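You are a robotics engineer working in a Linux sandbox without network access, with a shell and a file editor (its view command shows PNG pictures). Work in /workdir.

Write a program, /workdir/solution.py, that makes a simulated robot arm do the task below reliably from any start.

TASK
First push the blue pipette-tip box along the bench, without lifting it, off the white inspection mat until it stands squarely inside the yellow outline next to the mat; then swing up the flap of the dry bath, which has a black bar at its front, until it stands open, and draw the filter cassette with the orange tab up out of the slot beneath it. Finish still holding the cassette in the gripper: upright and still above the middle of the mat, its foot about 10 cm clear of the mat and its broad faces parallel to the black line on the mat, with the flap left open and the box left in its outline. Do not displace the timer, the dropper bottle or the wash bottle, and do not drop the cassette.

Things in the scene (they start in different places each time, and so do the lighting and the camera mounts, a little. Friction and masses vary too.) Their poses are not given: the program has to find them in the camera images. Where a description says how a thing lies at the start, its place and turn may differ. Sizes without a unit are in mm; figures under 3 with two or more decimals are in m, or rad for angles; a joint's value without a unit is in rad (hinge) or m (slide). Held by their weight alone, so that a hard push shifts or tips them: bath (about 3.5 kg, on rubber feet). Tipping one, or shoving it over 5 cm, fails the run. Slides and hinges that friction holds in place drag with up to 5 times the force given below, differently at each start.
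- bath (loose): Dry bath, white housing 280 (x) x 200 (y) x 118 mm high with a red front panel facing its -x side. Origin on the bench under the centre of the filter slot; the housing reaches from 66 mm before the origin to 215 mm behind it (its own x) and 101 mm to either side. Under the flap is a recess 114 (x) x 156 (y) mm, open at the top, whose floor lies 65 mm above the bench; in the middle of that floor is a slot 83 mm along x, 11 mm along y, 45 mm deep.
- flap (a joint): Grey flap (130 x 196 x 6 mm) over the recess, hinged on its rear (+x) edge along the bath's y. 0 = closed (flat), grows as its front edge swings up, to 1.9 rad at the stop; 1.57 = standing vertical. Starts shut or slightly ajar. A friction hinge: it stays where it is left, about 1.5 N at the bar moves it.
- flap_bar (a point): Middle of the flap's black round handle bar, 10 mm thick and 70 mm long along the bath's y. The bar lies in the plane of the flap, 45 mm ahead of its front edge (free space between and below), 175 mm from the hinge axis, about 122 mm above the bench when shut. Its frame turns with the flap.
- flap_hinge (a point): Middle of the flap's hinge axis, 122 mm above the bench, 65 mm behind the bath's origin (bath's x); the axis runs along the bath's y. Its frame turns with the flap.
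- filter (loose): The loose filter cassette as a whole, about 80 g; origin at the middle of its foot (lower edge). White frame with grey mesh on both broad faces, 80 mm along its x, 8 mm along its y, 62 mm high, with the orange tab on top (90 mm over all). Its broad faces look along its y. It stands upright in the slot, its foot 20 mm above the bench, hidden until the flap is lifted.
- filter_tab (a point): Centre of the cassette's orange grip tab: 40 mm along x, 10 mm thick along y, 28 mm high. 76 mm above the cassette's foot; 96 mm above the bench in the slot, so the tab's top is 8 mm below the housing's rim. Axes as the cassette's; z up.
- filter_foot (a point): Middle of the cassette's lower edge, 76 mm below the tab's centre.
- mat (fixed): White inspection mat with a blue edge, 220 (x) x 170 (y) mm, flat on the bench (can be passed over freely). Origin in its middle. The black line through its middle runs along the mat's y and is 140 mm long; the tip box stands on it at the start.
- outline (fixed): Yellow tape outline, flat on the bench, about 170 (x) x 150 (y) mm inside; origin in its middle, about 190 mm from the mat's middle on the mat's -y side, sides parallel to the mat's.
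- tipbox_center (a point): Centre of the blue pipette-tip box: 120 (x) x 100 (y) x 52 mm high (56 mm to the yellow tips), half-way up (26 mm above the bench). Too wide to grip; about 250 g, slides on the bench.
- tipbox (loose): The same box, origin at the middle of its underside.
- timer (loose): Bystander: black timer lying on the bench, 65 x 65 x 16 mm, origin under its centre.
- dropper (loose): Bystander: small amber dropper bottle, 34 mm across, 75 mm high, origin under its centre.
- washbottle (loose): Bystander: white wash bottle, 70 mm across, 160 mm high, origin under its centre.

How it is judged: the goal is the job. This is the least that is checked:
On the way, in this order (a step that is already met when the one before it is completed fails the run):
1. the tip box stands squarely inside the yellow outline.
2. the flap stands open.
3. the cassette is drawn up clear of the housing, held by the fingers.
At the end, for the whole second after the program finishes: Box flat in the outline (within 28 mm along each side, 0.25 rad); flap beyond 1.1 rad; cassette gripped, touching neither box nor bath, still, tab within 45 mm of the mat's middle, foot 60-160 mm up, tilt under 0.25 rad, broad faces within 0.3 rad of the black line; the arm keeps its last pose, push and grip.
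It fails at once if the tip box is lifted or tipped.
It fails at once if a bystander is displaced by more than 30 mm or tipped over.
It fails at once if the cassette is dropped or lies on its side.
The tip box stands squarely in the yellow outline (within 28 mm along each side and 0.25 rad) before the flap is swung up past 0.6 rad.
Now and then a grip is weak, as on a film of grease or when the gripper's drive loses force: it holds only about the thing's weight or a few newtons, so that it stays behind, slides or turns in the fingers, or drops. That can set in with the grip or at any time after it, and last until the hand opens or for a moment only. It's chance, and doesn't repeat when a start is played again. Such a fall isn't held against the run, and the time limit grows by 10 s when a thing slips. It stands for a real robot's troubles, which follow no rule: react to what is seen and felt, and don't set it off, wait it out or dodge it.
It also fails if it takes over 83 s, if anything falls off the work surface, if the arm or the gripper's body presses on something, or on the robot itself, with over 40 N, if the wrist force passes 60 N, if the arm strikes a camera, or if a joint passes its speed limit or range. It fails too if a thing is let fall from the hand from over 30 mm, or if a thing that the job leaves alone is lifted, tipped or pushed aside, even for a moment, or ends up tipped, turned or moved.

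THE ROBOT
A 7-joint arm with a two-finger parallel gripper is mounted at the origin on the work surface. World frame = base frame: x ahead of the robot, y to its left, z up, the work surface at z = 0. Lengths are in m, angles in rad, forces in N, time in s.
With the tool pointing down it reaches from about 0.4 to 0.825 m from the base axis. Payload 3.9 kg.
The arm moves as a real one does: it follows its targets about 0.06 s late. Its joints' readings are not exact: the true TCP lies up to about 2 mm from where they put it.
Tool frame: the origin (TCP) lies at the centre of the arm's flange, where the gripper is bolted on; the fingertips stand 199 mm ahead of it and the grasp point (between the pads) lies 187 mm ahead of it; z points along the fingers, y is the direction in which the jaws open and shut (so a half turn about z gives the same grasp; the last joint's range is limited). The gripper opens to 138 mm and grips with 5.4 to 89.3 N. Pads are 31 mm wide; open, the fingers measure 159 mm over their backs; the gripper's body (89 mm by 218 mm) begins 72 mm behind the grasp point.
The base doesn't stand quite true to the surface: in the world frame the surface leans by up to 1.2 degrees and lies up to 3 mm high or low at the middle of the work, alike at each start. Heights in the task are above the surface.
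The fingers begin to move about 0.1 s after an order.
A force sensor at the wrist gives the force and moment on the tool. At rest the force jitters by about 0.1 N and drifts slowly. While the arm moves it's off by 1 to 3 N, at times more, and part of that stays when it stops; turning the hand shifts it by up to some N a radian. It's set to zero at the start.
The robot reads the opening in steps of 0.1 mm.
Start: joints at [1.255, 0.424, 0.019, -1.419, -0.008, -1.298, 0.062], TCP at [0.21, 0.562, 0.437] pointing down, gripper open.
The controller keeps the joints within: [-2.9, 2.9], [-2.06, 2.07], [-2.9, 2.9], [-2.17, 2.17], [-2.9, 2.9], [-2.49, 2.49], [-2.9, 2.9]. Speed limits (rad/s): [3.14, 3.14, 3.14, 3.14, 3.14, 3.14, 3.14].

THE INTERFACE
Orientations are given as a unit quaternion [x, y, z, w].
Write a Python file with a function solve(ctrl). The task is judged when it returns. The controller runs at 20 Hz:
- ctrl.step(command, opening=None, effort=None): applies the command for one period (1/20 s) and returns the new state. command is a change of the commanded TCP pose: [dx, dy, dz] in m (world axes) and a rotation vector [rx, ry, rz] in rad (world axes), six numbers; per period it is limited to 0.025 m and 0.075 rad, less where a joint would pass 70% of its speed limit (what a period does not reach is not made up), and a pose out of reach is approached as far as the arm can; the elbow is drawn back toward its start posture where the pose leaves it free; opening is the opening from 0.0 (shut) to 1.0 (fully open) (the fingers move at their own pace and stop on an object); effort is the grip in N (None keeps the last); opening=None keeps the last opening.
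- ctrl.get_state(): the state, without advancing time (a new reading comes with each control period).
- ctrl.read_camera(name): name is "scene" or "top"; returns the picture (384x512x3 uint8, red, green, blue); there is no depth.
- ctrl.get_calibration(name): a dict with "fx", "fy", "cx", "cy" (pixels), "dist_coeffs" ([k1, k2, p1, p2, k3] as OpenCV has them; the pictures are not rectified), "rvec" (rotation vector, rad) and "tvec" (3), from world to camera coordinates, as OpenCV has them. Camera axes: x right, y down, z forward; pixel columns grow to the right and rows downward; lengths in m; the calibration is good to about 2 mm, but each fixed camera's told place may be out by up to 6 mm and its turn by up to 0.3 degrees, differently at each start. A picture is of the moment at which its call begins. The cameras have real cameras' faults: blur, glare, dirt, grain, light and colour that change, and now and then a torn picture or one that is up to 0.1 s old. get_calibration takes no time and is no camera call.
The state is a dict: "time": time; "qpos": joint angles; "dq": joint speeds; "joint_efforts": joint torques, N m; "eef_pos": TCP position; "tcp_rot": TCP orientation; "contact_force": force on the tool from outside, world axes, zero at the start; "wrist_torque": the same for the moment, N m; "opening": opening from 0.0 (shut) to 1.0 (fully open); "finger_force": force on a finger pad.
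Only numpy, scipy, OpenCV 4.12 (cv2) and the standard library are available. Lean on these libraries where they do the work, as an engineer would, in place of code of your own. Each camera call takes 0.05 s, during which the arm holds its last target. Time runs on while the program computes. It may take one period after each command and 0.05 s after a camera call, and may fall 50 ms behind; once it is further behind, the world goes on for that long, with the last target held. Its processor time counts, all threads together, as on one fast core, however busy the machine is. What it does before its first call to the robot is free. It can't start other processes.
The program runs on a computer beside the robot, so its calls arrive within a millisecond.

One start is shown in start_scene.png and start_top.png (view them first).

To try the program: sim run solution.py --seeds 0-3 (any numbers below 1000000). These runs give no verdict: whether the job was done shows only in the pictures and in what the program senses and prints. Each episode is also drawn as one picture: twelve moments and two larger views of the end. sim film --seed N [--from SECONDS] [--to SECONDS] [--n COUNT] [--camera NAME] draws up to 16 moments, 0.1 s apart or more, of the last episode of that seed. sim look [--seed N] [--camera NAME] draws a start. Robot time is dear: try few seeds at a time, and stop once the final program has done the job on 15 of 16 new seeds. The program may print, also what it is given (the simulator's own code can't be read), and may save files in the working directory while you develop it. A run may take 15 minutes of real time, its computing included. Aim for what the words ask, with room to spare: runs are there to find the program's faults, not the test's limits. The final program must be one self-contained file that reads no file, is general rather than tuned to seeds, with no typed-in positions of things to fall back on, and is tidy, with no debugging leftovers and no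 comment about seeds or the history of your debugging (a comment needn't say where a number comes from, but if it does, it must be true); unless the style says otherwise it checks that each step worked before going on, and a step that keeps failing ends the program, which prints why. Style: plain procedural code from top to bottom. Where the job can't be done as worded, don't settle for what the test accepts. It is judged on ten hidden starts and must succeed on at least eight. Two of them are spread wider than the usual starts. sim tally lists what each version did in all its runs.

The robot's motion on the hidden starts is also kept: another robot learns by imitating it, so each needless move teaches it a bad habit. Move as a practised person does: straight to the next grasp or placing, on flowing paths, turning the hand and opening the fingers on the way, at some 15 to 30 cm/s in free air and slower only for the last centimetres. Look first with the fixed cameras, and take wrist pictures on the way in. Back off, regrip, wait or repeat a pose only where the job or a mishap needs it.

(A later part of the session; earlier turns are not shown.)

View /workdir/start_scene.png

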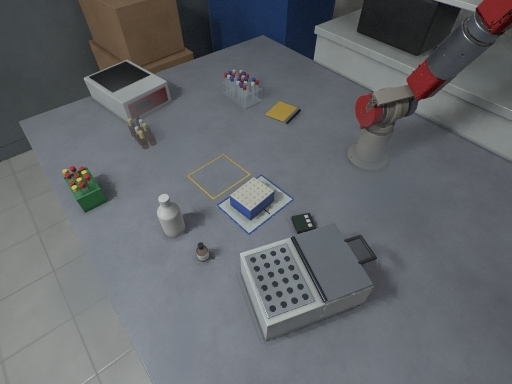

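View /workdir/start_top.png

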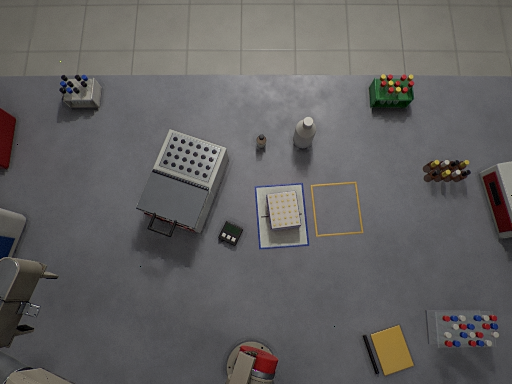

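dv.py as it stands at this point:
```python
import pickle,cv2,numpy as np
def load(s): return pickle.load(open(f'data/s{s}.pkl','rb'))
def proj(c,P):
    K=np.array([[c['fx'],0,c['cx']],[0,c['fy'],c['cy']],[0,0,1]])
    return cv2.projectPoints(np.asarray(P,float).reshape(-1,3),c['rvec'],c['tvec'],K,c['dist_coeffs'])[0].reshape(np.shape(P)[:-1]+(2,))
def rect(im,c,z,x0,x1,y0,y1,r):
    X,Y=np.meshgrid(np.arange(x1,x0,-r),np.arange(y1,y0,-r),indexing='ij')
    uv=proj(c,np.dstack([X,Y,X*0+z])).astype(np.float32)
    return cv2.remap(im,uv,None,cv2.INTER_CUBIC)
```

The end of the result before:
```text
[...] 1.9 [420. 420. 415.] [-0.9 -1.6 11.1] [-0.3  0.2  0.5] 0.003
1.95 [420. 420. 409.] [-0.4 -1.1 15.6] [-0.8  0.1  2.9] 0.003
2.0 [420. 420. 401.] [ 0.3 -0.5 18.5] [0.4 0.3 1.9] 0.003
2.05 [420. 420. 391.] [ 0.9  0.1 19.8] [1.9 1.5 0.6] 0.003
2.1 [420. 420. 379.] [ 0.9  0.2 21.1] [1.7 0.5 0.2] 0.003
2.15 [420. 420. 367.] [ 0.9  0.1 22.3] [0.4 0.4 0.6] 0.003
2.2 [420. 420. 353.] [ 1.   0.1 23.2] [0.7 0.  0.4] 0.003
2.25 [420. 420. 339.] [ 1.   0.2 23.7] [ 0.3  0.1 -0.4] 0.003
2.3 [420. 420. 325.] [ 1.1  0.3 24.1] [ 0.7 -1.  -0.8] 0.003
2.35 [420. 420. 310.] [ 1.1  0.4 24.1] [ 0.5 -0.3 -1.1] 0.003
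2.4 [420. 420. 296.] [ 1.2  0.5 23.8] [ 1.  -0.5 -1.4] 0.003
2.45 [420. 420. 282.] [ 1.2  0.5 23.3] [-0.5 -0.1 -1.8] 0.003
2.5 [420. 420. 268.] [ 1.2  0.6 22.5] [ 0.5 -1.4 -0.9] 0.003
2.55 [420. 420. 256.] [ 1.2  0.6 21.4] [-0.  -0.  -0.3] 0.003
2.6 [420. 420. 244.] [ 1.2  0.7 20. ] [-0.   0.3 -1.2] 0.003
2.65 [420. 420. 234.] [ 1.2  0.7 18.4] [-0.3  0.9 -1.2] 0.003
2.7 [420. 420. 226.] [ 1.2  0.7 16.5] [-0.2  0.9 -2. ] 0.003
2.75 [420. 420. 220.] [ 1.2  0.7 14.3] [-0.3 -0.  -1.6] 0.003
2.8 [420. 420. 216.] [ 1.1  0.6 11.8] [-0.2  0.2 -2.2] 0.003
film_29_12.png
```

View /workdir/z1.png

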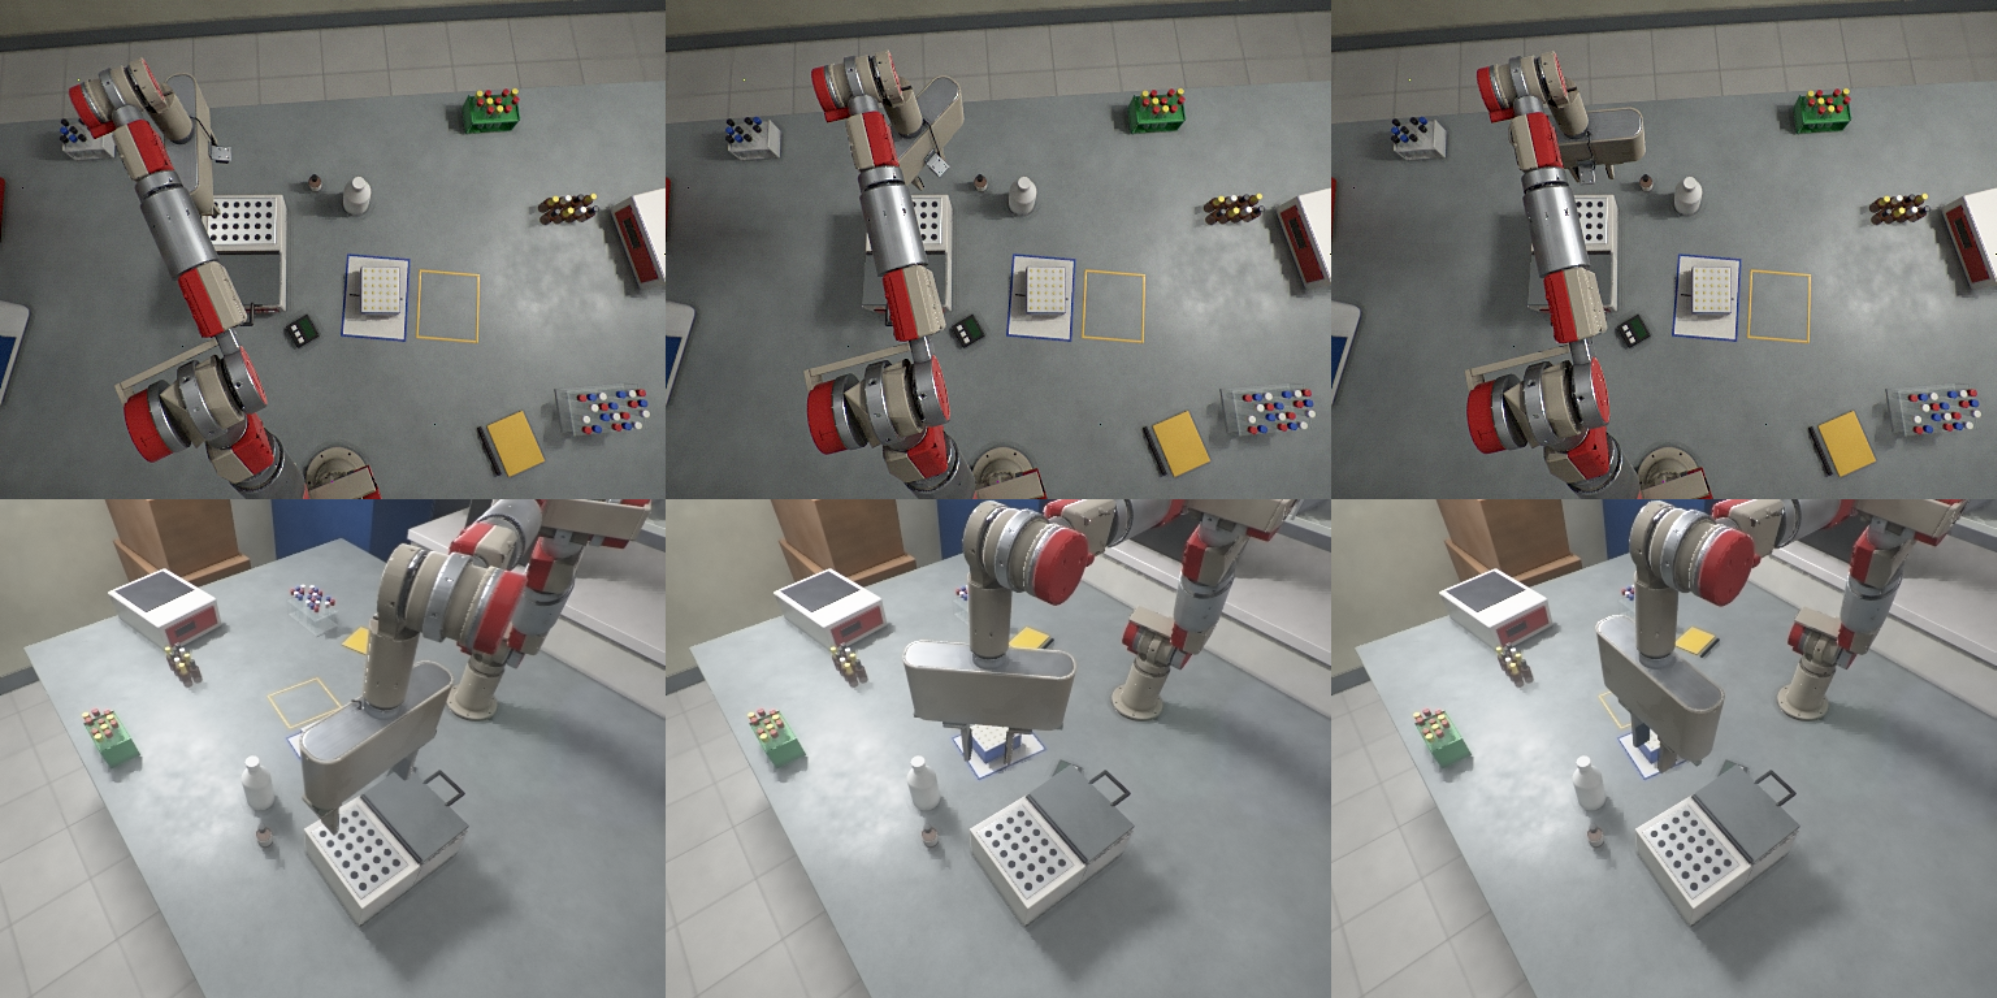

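```bash
cd /workdir; python3 - <<'E'
import numpy as np
P=np.array([[0.42074,0.41867,0.0055],[0.66086,0.41853,0.008515],[0.64075,0.01868,0.001918],[0.68074,-0.30134,-0.00229],[0.42073,-0.32132,-0.005869]])
A=np.c_[P[:,:2],np.ones(5)];c=np.linalg.lstsq(A,P[:,2],rcond=None)[0];print(c,A@c-P[:,2])
from dv import *
log,pics=pickle.load(open('data/touch.pkl','rb'))
from scipy.spatial.transform import Rotation as Ro
o=[]
for k,ax in((0,0),(1,1),(2,0),(2,1)):
    s,p=pics[k];im,c=p['scene'];R=Ro.from_quat(s['tcp_rot'])
    V,U=np.meshgrid(np.arange(-.02,.23,.0005),np.arange(-.125,.125,.0005),indexing='ij')
    off=0
    if ax==0: L=np.dstack([U*.8,U*0+(.069*s['opening']+.01)*(1 if k==0 else -1),V])
    else: L=np.dstack([U*0,U,V])
    W=R.apply(L.reshape(-1,3))+s['eef_pos']
    o.append(cv2.remap(im,proj(c,W).reshape(U.shape+(2,)).astype(np.float32),None,cv2.INTER_CUBIC))
cv2.imwrite('z1.png',np.hstack(o)[...,::-1])
E
cat > per.py <<'E'
import cv2
import numpy as np
from scipy.optimize import minimize
from scipy.spatial.transform import Rotation

# The bench in the robot's frame, z = a x + b y + c, measured by touching it with the fingertips.
BENCH_PLANE = (0.0127, 0.0151, -0.0065)
BENCH_TURN = Rotation.from_rotvec([BENCH_PLANE[1], -BENCH_PLANE[0], 0.0])
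BENCH_ORIGIN = np.array([0.0, 0.0, BENCH_PLANE[2]])
CAMERAS = ("top", "scene")
PLAN_CORNER = np.array([0.2, -0.65]); PLAN_SIZE=(280,440); PLAN_STEP=0.003

def frame(pose):
    c, s = np.cos(pose[2]), np.sin(pose[2])
    return np.array([[c, -s, 0, pose[0]], [s, c, 0, pose[1]], [0, 0, 1, 0], [0, 0, 0, 1.0]])

def make_view(shots, cal):
    K = np.array([[cal["fx"], 0, cal["cx"]], [0, cal["fy"], cal["cy"]], [0, 0, 1]])
    rgb = cv2.undistort(np.mean(shots, axis=0, dtype=np.float32), K, np.asarray(cal["dist_coeffs"]))
    R = Rotation.from_rotvec(cal["rvec"])
    P = K @ np.c_[(R * BENCH_TURN).as_matrix(), R.apply(BENCH_ORIGIN) + cal["tvec"]]
    light = rgb.mean(axis=2) + 20
    blue = (rgb[..., 2] - rgb[..., :2].mean(axis=2)) / light
    return {"P": P, "light": np.log(light), "blue": blue, "rgb":rgb}

def sample(image, P, points):
    uvw = (points @ P[:, :3].T + P[:, 3]).astype(np.float32)
    uv = uvw[..., :2] / uvw[..., 2:]
    return cv2.remap(image, uv.reshape(-1, uv.shape[-2], 2), None, cv2.INTER_LINEAR, borderMode=cv2.BORDER_REPLICATE)

def match(values, expected):
    v = values - values.mean(axis=-1, keepdims=True)
    e = expected - expected.mean()
    return v @ e / (np.linalg.norm(v, axis=-1) * np.linalg.norm(e) + 1e-9)

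def place(points, poses):
    poses = np.atleast_2d(poses)
    c, s = np.cos(poses[:, 2:]), np.sin(poses[:, 2:])
    x, y, z = points.T
    return np.stack([c * x - s * y + poses[:, :1], s * x + c * y + poses[:, 1:2], 0 * c + z], axis=-1)

def grid(*axes):
    return np.stack(np.meshgrid(*axes, indexing="ij"), axis=-1).reshape(-1, len(axes))

def pattern(*parts):
    return np.vstack([p for p, _ in parts]), np.concatenate([np.full(len(p), float(v)) for p, v in parts])

def rectangle(hx, hy, z, n=20):
    t = np.linspace(-0.95, 0.95, n)
    return np.vstack([grid(t * hx, [-hy, hy], [z]), grid([-hx, hx], t * hy, [z])])

def border(hx, hy, value):
    return pattern(*[(rectangle(hx + d, hy + d, 0.0), value * w) for d, w in ((-0.009, 0), (-0.002, 1), (0.002, 1), (0.009, 0))])

def holes(px=.028,py=.0272,x0=.147,z=.12):
    centres = grid(x0 + px * np.arange(-1.5, 2), py * np.arange(-2.5, 3), [z])
    a = np.arange(8) * np.pi / 4
    ring = np.c_[np.cos(a), np.sin(a), 0 * a]
    return pattern(*[((centres[:, None] + r * ring).reshape(-1, 3), v) for r, v in ((0.005, 0), (0.012, 1))])

def refine(score, start, steps):
    simplex = np.vstack([start, start + np.diag(steps)])
    best = minimize(lambda p: -score(p)[0], start, method="Nelder-Mead", options={"initial_simplex": simplex, "xatol": 3e-4, "fatol": 1e-3})
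    return best.x, -best.fun

def pose_score(views, channel, model):
    points, expected = model
    return lambda poses: np.mean([match(sample(v[channel], v["P"], place(points, poses)), expected) for v in views], axis=0)

def search(views, channel, model, yaws):
    points, expected = model
    middle = points.mean(axis=0)
    cells = grid(PLAN_CORNER[0] + PLAN_STEP * np.arange(PLAN_SIZE[0]), PLAN_CORNER[1] + PLAN_STEP * np.arange(PLAN_SIZE[1]), [middle[2]])
    v=views[0]
    plan = sample(v[channel], v["P"], cells.reshape(*PLAN_SIZE, 3))
    plan = cv2.GaussianBlur(plan,(0,0),1.0)
    plan = plan - cv2.GaussianBlur(plan,(0,0),4.0)
    lim=3*plan.std(); plan=np.clip(plan,-lim,lim)
    half = int(np.linalg.norm(points - middle, axis=1).max() / PLAN_STEP) + 2
    found = []
    for yaw in yaws:
        ij = np.rint(place(points - middle, [0, 0, yaw])[0, :, :2] / PLAN_STEP).astype(int) + half
        kernel = np.zeros((2 * half + 1,) * 2, np.float32)
        np.add.at(kernel, tuple(ij.T), expected - expected.mean())
        _, peak, _, (j, i) = cv2.minMaxLoc(cv2.filter2D(plan, -1, kernel))
        xy = PLAN_CORNER + PLAN_STEP * np.array([i, j]) - place(middle[None], [0, 0, yaw])[0, 0, :2]
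        found.append((peak, *xy, yaw))
    return np.array(max(found)[1:])

def locate(views, channel, model, yaws):
    rough = search(views, channel, model, yaws)
    out=[]
    for v in views:
        score = pose_score([v], channel, model)
        near = rough + grid(*[np.arange(-0.015, 0.016, 0.003)] * 2, [-0.03, 0, 0.03])
        out.append(refine(score, near[score(near).argmax()], [0.002, 0.002, 0.02]))
    return np.array([o[0] for o in out]), np.array([o[1] for o in out])
E
cat > t1.py <<'E'
from per import *;from dv import load
import time
np.set_printoptions(precision=3,suppress=True,linewidth=200)
cv2.setNumThreads(1)
acc={'bath':[],'mat':[],'out':[]};res=[]
for s in range(24):
    d=load(s);t=time.process_time();V=[make_view(d[n],d['cal_'+n]) for n in CAMERAS]
    b,bs=locate(V,'light',holes(),np.arange(-1.2,1.21,.08))
    m,ms=locate(V,'blue',border(.107,.082,1),np.arange(-.7,.71,.05))
    o,os_=locate(V,'blue',border(.088,.078,-1),m[0,2:])
    print(s,b[0],(b[1]-b[0])*1e3//1,bs,m[0],(m[1]-m[0])*1e3//1,ms,(np.linalg.inv(frame(m[0]))@frame(o[0]))[:2,3],os_,round(time.process_time()-t,2))
    acc['bath'].append(b[1]-b[0]);acc['mat'].append(m[1]-m[0]);res.append((V,b,m,o))
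for k in('bath','mat'):print(k,np.mean(acc[k],0)*1e3,np.std(acc[k],0)*1e3)
# mean rectified
def avg(i,z,c,xr,yr):
    G=grid(np.arange(xr[1],xr[0],-.0005),np.arange(yr,-yr,-.0005),[z]).reshape(int(round((xr[1]-xr[0])/.0005)),-1,3)
    return np.mean([sample(r[0][c]['rgb'],r[0][c]['P']@frame(r[i][c]),G) for r in res],0)
cv2.imwrite('z2.png',np.hstack([avg(1,.12,0,(-.15,.25),.125),avg(1,.12,1,(-.15,.25),.125),avg(2,0,0,(-.2,.2),.125),avg(3,0,0,(-.2,.2),.125)])[...,::-1]*1.2)
E
python3 t1.py
```

View /workdir/z1.png

View /workdir/z2.png

```text
[ 0.01235531  0.01536797 -0.00613986] [-7.37493454e-06 -5.77705049e-05  1.45880239e-04 -7.00898624e-05
 -1.06449373e-05]
0 [ 0.598  0.209 -0.446] [-12.  -4.  -3.] [0.966 0.995] [ 0.506 -0.093  0.14 ] [-12.  -4.   3.] [0.926 0.654] [-0.014 -0.185] [0.995 0.905] 0.32
1 [0.613 0.204 0.373] [  8. -11.   3.] [0.982 0.995] [ 0.55  -0.084 -0.071] [  9. -10.   1.] [0.961 0.635] [ 0.009 -0.193] [0.991 0.897] 0.31
2 [ 0.572  0.316 -0.16 ] [-11.   3.   7.] [0.96  0.992] [ 0.608 -0.143 -0.031] [-8. 10.  5.] [0.878 0.537] [ 0.005 -0.192] [0.986 0.719] 0.32
3 [ 0.611  0.213 -0.054] [ 0.  3. 10.] [0.928 0.984] [ 0.523 -0.064 -0.028] [0. 4. 1.] [0.935 0.827] [ 0.003 -0.186] [0.989 0.911] 0.32
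4 [ 0.511  0.252 -0.334] [-4. -4.  1.] [0.984 0.983] [ 0.437 -0.056 -0.032] [-6. -7.  2.] [0.958 0.514] [ 0.009 -0.179] [0.981 0.888] 0.33
5 [0.511 0.148 0.07 ] [ 1. -4. 12.] [0.964 0.982] [ 0.454 -0.073 -0.029] [ 1. -8.  1.] [0.97  0.615] [ 0.014 -0.181] [0.992 0.862] 0.33
6 [0.454 0.308 0.389] [5. 0. 3.] [0.988 0.988] [ 0.444 -0.203 -0.197] [ 6.  1. -1.] [0.936 0.731] [ 0.015 -0.183] [0.992 0.847] 0.33
7 [ 0.624  0.192 -0.299] [-7.  1.  6.] [0.955 0.99 ] [ 0.421 -0.199 -0.096] [-10.   3.  -3.] [0.965 0.559] [-0.002 -0.189] [0.994 0.85 ] 0.33
8 [0.53  0.237 0.064] [4. 1. 7.] [0.984 0.966] [ 0.503 -0.091 -0.131] [ 6.  3. -5.] [0.922 0.609] [-0.009 -0.184] [0.991 0.845] 0.33
9 [0.515 0.292 0.439] [-12.  -1.   6.] [0.979 0.976] [ 0.442 -0.158 -0.198] [-9.  3.  4.] [0.941 0.598] [ 0.009 -0.18 ] [0.986 0.565] 0.33
10 [ 0.574  0.257 -0.281] [ 1.  4. -4.] [0.981 0.99 ] [ 0.572 -0.027  0.024] [1. 4. 5.] [0.96  0.643] [ 0.008 -0.183] [0.986 0.918] 0.32
11 [0.511 0.334 0.019] [ 4. -3. -1.] [0.988 0.971] [ 0.395 -0.21   0.067] [ 4. -4.  4.] [0.919 0.681] [-0.006 -0.197] [0.977 0.807] 0.32
12 [ 0.493  0.203 -0.064] [ 2. -2. -2.] [0.984 0.988] [ 0.441 -0.131 -0.159] [ 2. -3. -3.] [0.964 0.562] [-0.007 -0.191] [0.986 0.853] 0.34
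13 [ 0.615  0.293 -0.571] [-13.  -6.  -2.] [0.98  0.995] [ 0.659 -0.099 -0.165] [-13.  -5.  -6.] [0.881 0.733] [-0.003 -0.184] [0.989 0.701] 0.33
14 [0.503 0.162 0.402] [ 2. -1. -5.] [0.987 0.986] [ 0.586 -0.054  0.062] [2. 0. 1.] [0.948 0.877] [ 0.007 -0.192] [0.981 0.904] 0.34
15 [ 0.469  0.311 -0.283] [-1. -2. -8.] [0.985 0.992] [ 0.53  -0.129  0.025] [-1. -1.  0.] [0.977 0.771] [ 0.013 -0.199] [0.981 0.873] 0.33
16 [0.448 0.281 0.158] [10.  9.  0.] [0.98  0.976] [ 0.631 -0.124 -0.139] [10. 13.  0.] [0.907 0.544] [ 0.006 -0.181] [0.989 0.426] 0.34
17 [0.583 0.136 0.109] [11. -6.  4.] [0.984 0.994] [ 0.495 -0.143 -0.165] [12. -6. -2.] [0.961 0.559] [ 0.015 -0.182] [0.922 0.706] 0.34
18 [ 0.498  0.19  -0.763] [ 3.  1. -6.] [0.985 0.967] [ 0.363 -0.211  0.163] [ 2.  2. -2.] [0.958 0.627] [ 0.012 -0.179] [0.987 0.678] 0.35
19 [ 0.56   0.187 -0.414] [-9. -2. -4.] [0.988 0.971] [ 0.625 -0.115 -0.036] [-11.  -4.  -2.] [0.965 0.564] [ 0.004 -0.185] [0.992 0.903] 0.34
20 [ 0.473  0.332 -0.143] [  1.   1. -11.] [0.984 0.951] [ 0.561 -0.188 -0.077] [ -1.   1. -13.] [0.918 0.543] [-0.013 -0.199] [0.986 0.843] 0.33
21 [0.505 0.351 0.103] [-10.  -7.  -7.] [0.949 0.972] [ 0.557 -0.196  0.193] [-7. -8.  4.] [0.937 0.777] [-0.009 -0.183] [0.996 0.904] 0.33
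22 [ 0.574  0.243 -0.151] [-6.  5.  3.] [0.95  0.989] [ 0.545 -0.24  -0.013] [-5.  8.  1.] [0.905 0.568] [-0.005 -0.195] [0.994 0.803] 0.32
23 [ 0.478  0.258 -0.332] [-4.  3.  7.] [0.985 0.994] [ 0.49  -0.094 -0.182] [-2.  4. 10.] [0.959 0.741] [-0.001 -0.194] [0.981 0.868] 0.32
bath [-1.061 -0.41   1.162] [6.907 4.286 5.969]
mat [-0.717  0.516  0.654] [7.002 5.814 4.456]
[ WARN:0@9.308] global loadsave.cpp:1063 imwrite_ Unsupported depth image for selected encoder is fallbacked to CV_8U.
```

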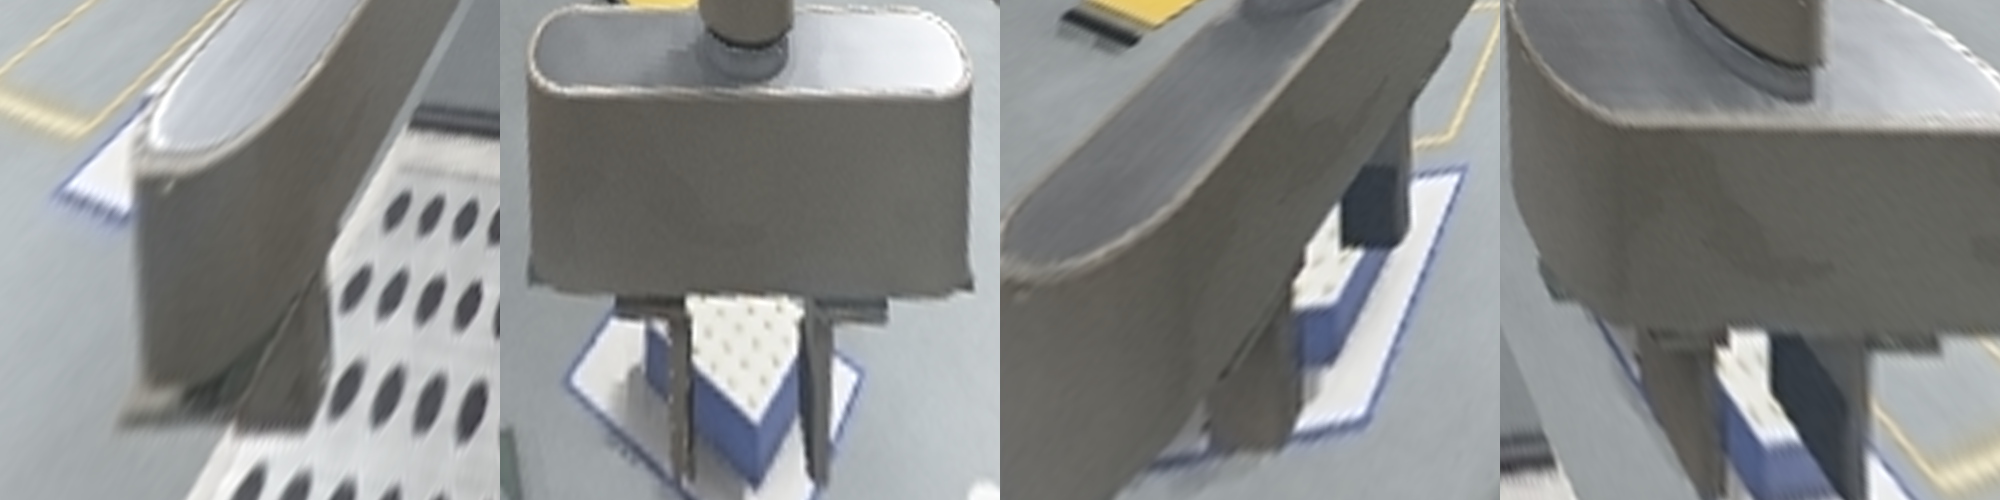

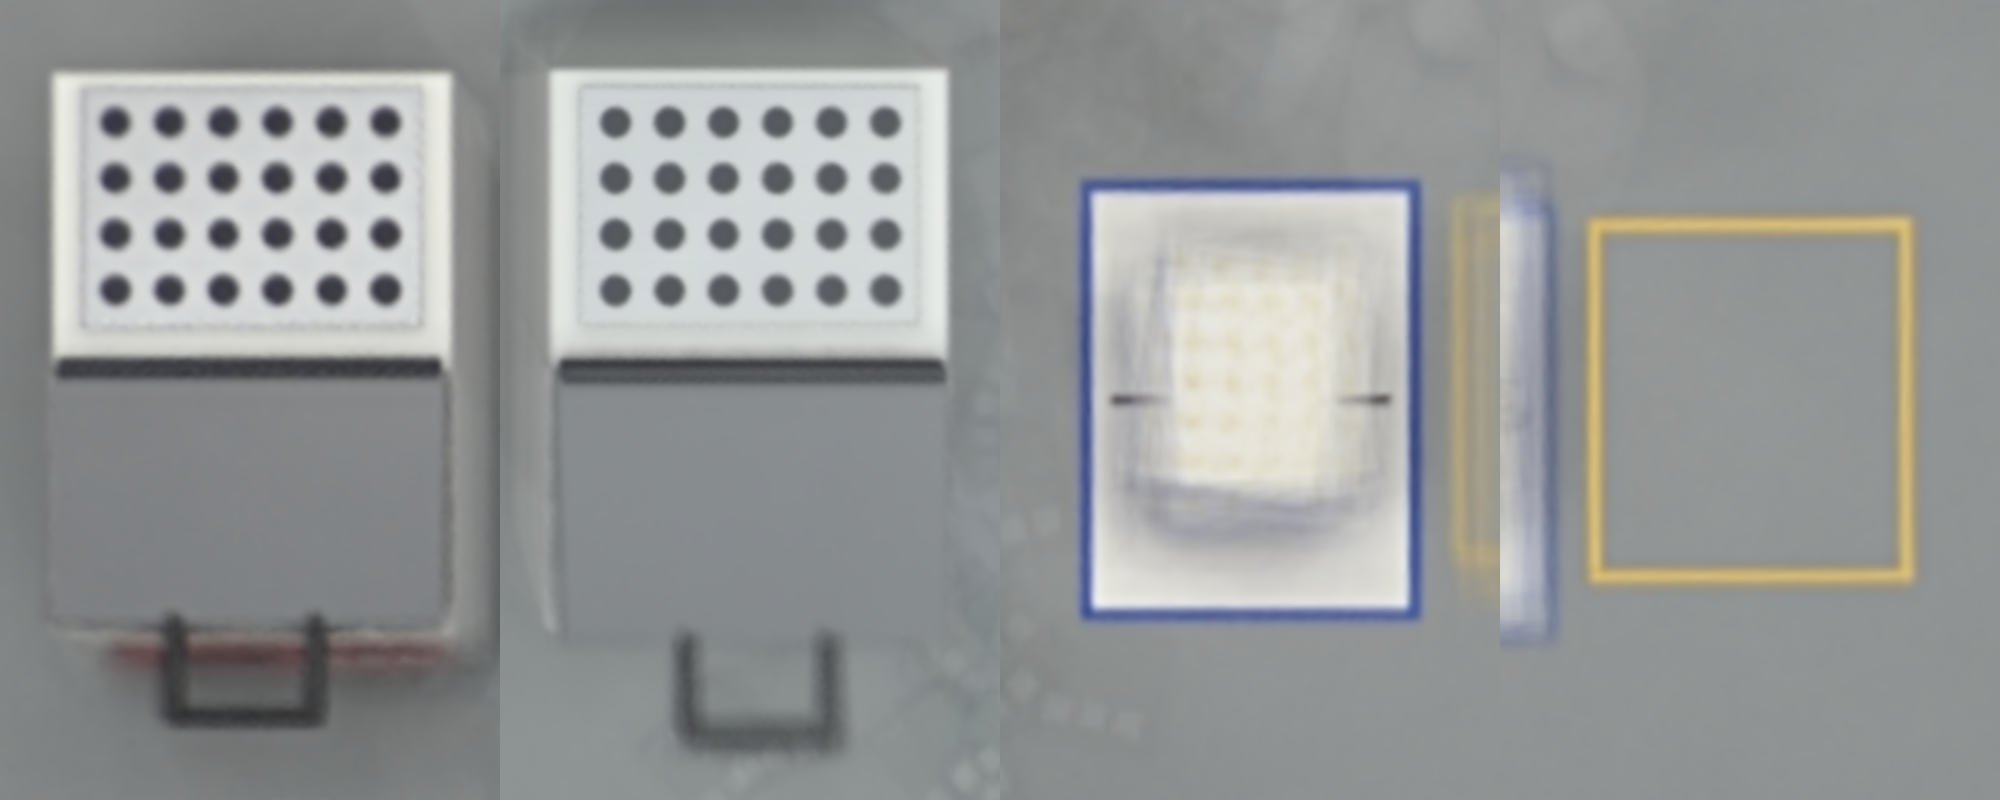

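```bash
cd /workdir; sed -i 's/BENCH_PLANE = .*/BENCH_PLANE = (0.0124, 0.0154, -0.0061)/; s/py=.0272,x0=.147/py=.027,x0=.1465/' per.py
cat >> per.py <<'E'

def within(views, poses):
    return [dict(v, P=v["P"] @ frame(p)) for v, p in zip(views, poses)]

def eye(view):
    return -np.linalg.solve(view["P"][:, :3], view["P"][:, 3])

def box_model(view, pose):
    e = (np.linalg.inv(frame(pose)) @ np.r_[eye(view), 1])[:3]
    sx, sy = np.sign(e[:2])
    t = np.linspace(-0.95, 0.95, 14)
    z = [0.006, 0.018, 0.032, 0.044]
    sides = np.vstack([grid([sx * 0.06], t * 0.05, z), grid(t * 0.06, [sy * 0.05], z)])
    lid = np.vstack([rectangle(0.055, 0.045, 0.054, 14), rectangle(0.04, 0.03, 0.054, 7)])
    around = np.vstack([grid([sx * 0.067], t * 0.05, [0]), grid(t * 0.06, [sy * 0.057], [0]),
                        grid([sx*0.06], [-sy*0.058], z+z), grid([-sx*0.068], [sy*0.05], z+z)])
    tips = grid(0.019*np.arange(-2.5,3), 0.019*np.arange(-2,3), [0.056])
    return pattern((sides, 1), (lid, 0), (around, 0), (tips,-.3))

def find_box(views, centre, span=0.06):
    scores = [pose_score([v], "blue", box_model(v, centre)) for v in views]
    score = lambda poses: np.mean([s(poses) for s in scores], axis=0)
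    near = centre + grid(*[np.arange(-span, span+1e-3, 0.008)] * 2, np.arange(-0.6, 0.61, 0.12))
    pose,q=refine(score, near[score(near).argmax()], [0.004, 0.004, 0.05])
    return pose,q,[s(pose)[0] for s in scores]

HINGE=np.array([.065,0,.122])
def swing(points, angles):
    a=np.atleast_1d(angles)[:,None]; r,y,n=points.T
    return HINGE+np.stack([-r*np.cos(a)+n*np.sin(a), y+0*a, r*np.sin(a)+n*np.cos(a)],-1)

def find_flap(views, angles):
    y=np.linspace(-.028,.028,12); r=np.linspace(.14,.165,6)
    pts,exp=pattern((grid([.173,.177],y,[0]),0),(grid([.164,.186],y,[0]),1),(grid(r,[-.0355,.0355],[0]),0),(grid(r,[-.046,-.025,.025,.046],[0]),1))
    sc=np.array([match(sample(v["light"],v["P"],swing(pts,angles)),exp) for v in views])
    i=sc.mean(0).argmax()
    return angles[i],sc[:,i],angles[sc.argmax(1)]

def bottle_model(view, near, rings):
    ray = near - eye(view)[:2]
    side = np.array([-ray[1], ray[0], 0]) / np.linalg.norm(ray)
    return pattern(*[(np.outer([-r, r], side) + [0, 0, z], v) for z, r, v in rings])

def circle(r,z,n=12):
    a=np.arange(n)*2*np.pi/n
    return np.c_[r*np.cos(a),r*np.sin(a),np.full(n,z)]
E
cat > t2.py <<'E'
from per import *;from dv import load
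import time,pickle
np.set_printoptions(precision=3,suppress=True,linewidth=200)
cv2.setNumThreads(1)
res=[];tiles=[]
for s in range(24):
    d=load(s);V=[make_view(d[n],d['cal_'+n]) for n in CAMERAS]
    b,bs=locate(V,'light',holes(),np.arange(-1.2,1.21,.08))
    m,ms=locate(V,'blue',border(.107,.082,1),np.arange(-.7,.71,.05))
    t=time.process_time()
    M=within(V,m);bx=find_box(M,np.zeros(3));fl=find_flap(within(V,b),np.arange(-.1,1.95,.005))
    print(s,*bx[:2],np.array(bx[2]),*fl,round(time.process_time()-t,2))
    res.append((V,b,m,bx[0]))
    G=grid(np.arange(.35,-.15,-.002),np.arange(.25,-.25,-.002),[0]).reshape(250,250,3)
    im=sample(M[0]['rgb'],M[0]['P'],G).clip(0,255).astype(np.uint8)
    c=place(np.array([[.06,.05,0],[.06,-.05,0],[-.06,-.05,0],[-.06,.05,0]]),bx[0])[0]
    cv2.polylines(im,[np.int32(np.c_[(.25-c[:,1])/.002,(.35-c[:,0])/.002])],True,(255,0,0));tiles.append(im)
cv2.imwrite('z1.png',np.vstack([np.hstack(tiles[i*8:i*8+8]) for i in range(3)])[...,::-1])
G=grid(np.arange(.08,-.08,-.00025),np.arange(.08,-.08,-.00025),[.054]).reshape(640,640,3)
cv2.imwrite('z2.png',np.hstack([np.mean([sample(r[0][c]['rgb'],r[0][c]['P']@frame(r[2][c])@frame(r[3]),G) for r in res],0) for c in(0,1)])[...,::-1].astype(np.uint8))
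pickle.dump(res,open('data/res.pkl','wb'))
E
python3 t2.py
```

View /workdir/z1.png

View /workdir/z2.png

```text
0 [ 0.002 -0.006 -0.204] 0.8571019054341958 [0.849 0.865] 0.11500000000000019 [0.82  0.934] [0.125 0.085] 0.21
1 [-0.001 -0.01   0.091] 0.8993204354362956 [0.904 0.895] 0.08500000000000016 [0.701 0.725] [0.105 0.085] 0.16
2 [ 0.007 -0.002 -0.051] 0.8534456205042671 [0.921 0.786] 0.005000000000000088 [0.771 0.984] [0.    0.005] 0.16
3 [ 0.008  0.01  -0.187] 0.7836420137679474 [0.805 0.763] 0.06500000000000014 [0.47  0.927] [0.025 0.085] 0.17
4 [ 0.016 -0.011  0.083] 0.8781748521593918 [0.841 0.916] 0.1300000000000002 [0.951 0.969] [0.135 0.13 ] 0.16
5 [0.002 0.009 0.032] 0.8896779839770563 [0.901 0.879] 0.005000000000000088 [0.895 0.487] [-0.05   0.005] 0.17
6 [-0.008  0.013  0.054] 0.8136690128229034 [0.894 0.734] 0.09000000000000016 [0.839 0.962] [0.14 0.09] 0.16
7 [ 0.01   0.005 -0.125] 0.8979786228861932 [0.913 0.882] 0.05000000000000013 [0.573 0.725] [0.03  0.125] 0.17
8 [0.004 0.005 0.187] 0.880349658756087 [0.841 0.92 ] -0.01499999999999993 [0.946 0.96 ] [ 0.015 -0.015] 0.17
9 [ 0.007 -0.007 -0.089] 0.831989608718468 [0.898 0.766] -0.019999999999999934 [0.789 0.92 ] [-0.07 -0.02] 0.21
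10 [ 0.009 -0.011 -0.097] 0.8387287003288719 [0.843 0.834] 0.05000000000000013 [0.837 0.974] [0.065 0.05 ] 0.18
11 [0.001 0.012 0.193] 0.8616053136591024 [0.792 0.931] 0.1250000000000002 [0.938 0.984] [0.15 0.12] 0.18
12 [ 0.015 -0.008  0.061] 0.8886295046106919 [0.894 0.883] 0.1450000000000002 [0.639 0.936] [0.165 0.105] 0.16
13 [-0.011  0.014 -0.076] 0.7612708221242189 [0.823 0.7  ] 0.10000000000000017 [0.841 0.968] [0.13  0.095] 0.16
14 [0.005 0.019 0.002] 0.8827123433958075 [0.835 0.93 ] 0.07500000000000015 [-0.08   0.971] [0.59 0.05] 0.16
15 [-0.006  0.003 -0.058] 0.8953633814356479 [0.881 0.91 ] 0.025000000000000105 [0.407 0.872] [-0.025  0.055] 0.17
16 [-0.009 -0.003  0.17 ] 0.8773277598511364 [0.885 0.869] -0.009999999999999926 [0.891 0.984] [ 0.06  -0.005] 0.17
17 [ 0.005 -0.017 -0.126] 0.8297589901576368 [0.913 0.746] 0.11500000000000019 [0.923 0.543] [0.125 0.115] 0.18
18 [ 0.005  0.005 -0.16 ] 0.8074312937129089 [0.68  0.935] 0.035000000000000114 [0.953 0.932] [0.015 0.04 ] 0.16
19 [-0.     0.006 -0.167] 0.7943621478671918 [0.815 0.773] 0.08500000000000016 [0.484 0.894] [0.115 0.06 ] 0.17
20 [-0.015 -0.005 -0.016] 0.8954212056399334 [0.903 0.888] 0.11500000000000019 [0.966 0.977] [0.085 0.115] 0.18
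21 [-0.008  0.015 -0.025] 0.8923980245908765 [0.868 0.917] 0.05000000000000013 [0.689 0.456] [0.035 0.155] 0.18
22 [-0.011 -0.004 -0.042] 0.8961051715028503 [0.911 0.882] -0.02499999999999994 [-0.161  0.938] [ 0.275 -0.015] 0.18
23 [ 0.008  0.005 -0.184] 0.7639358671914172 [0.787 0.741] 0.09500000000000017 [0.782 0.833] [0.05  0.095] 0.16
```

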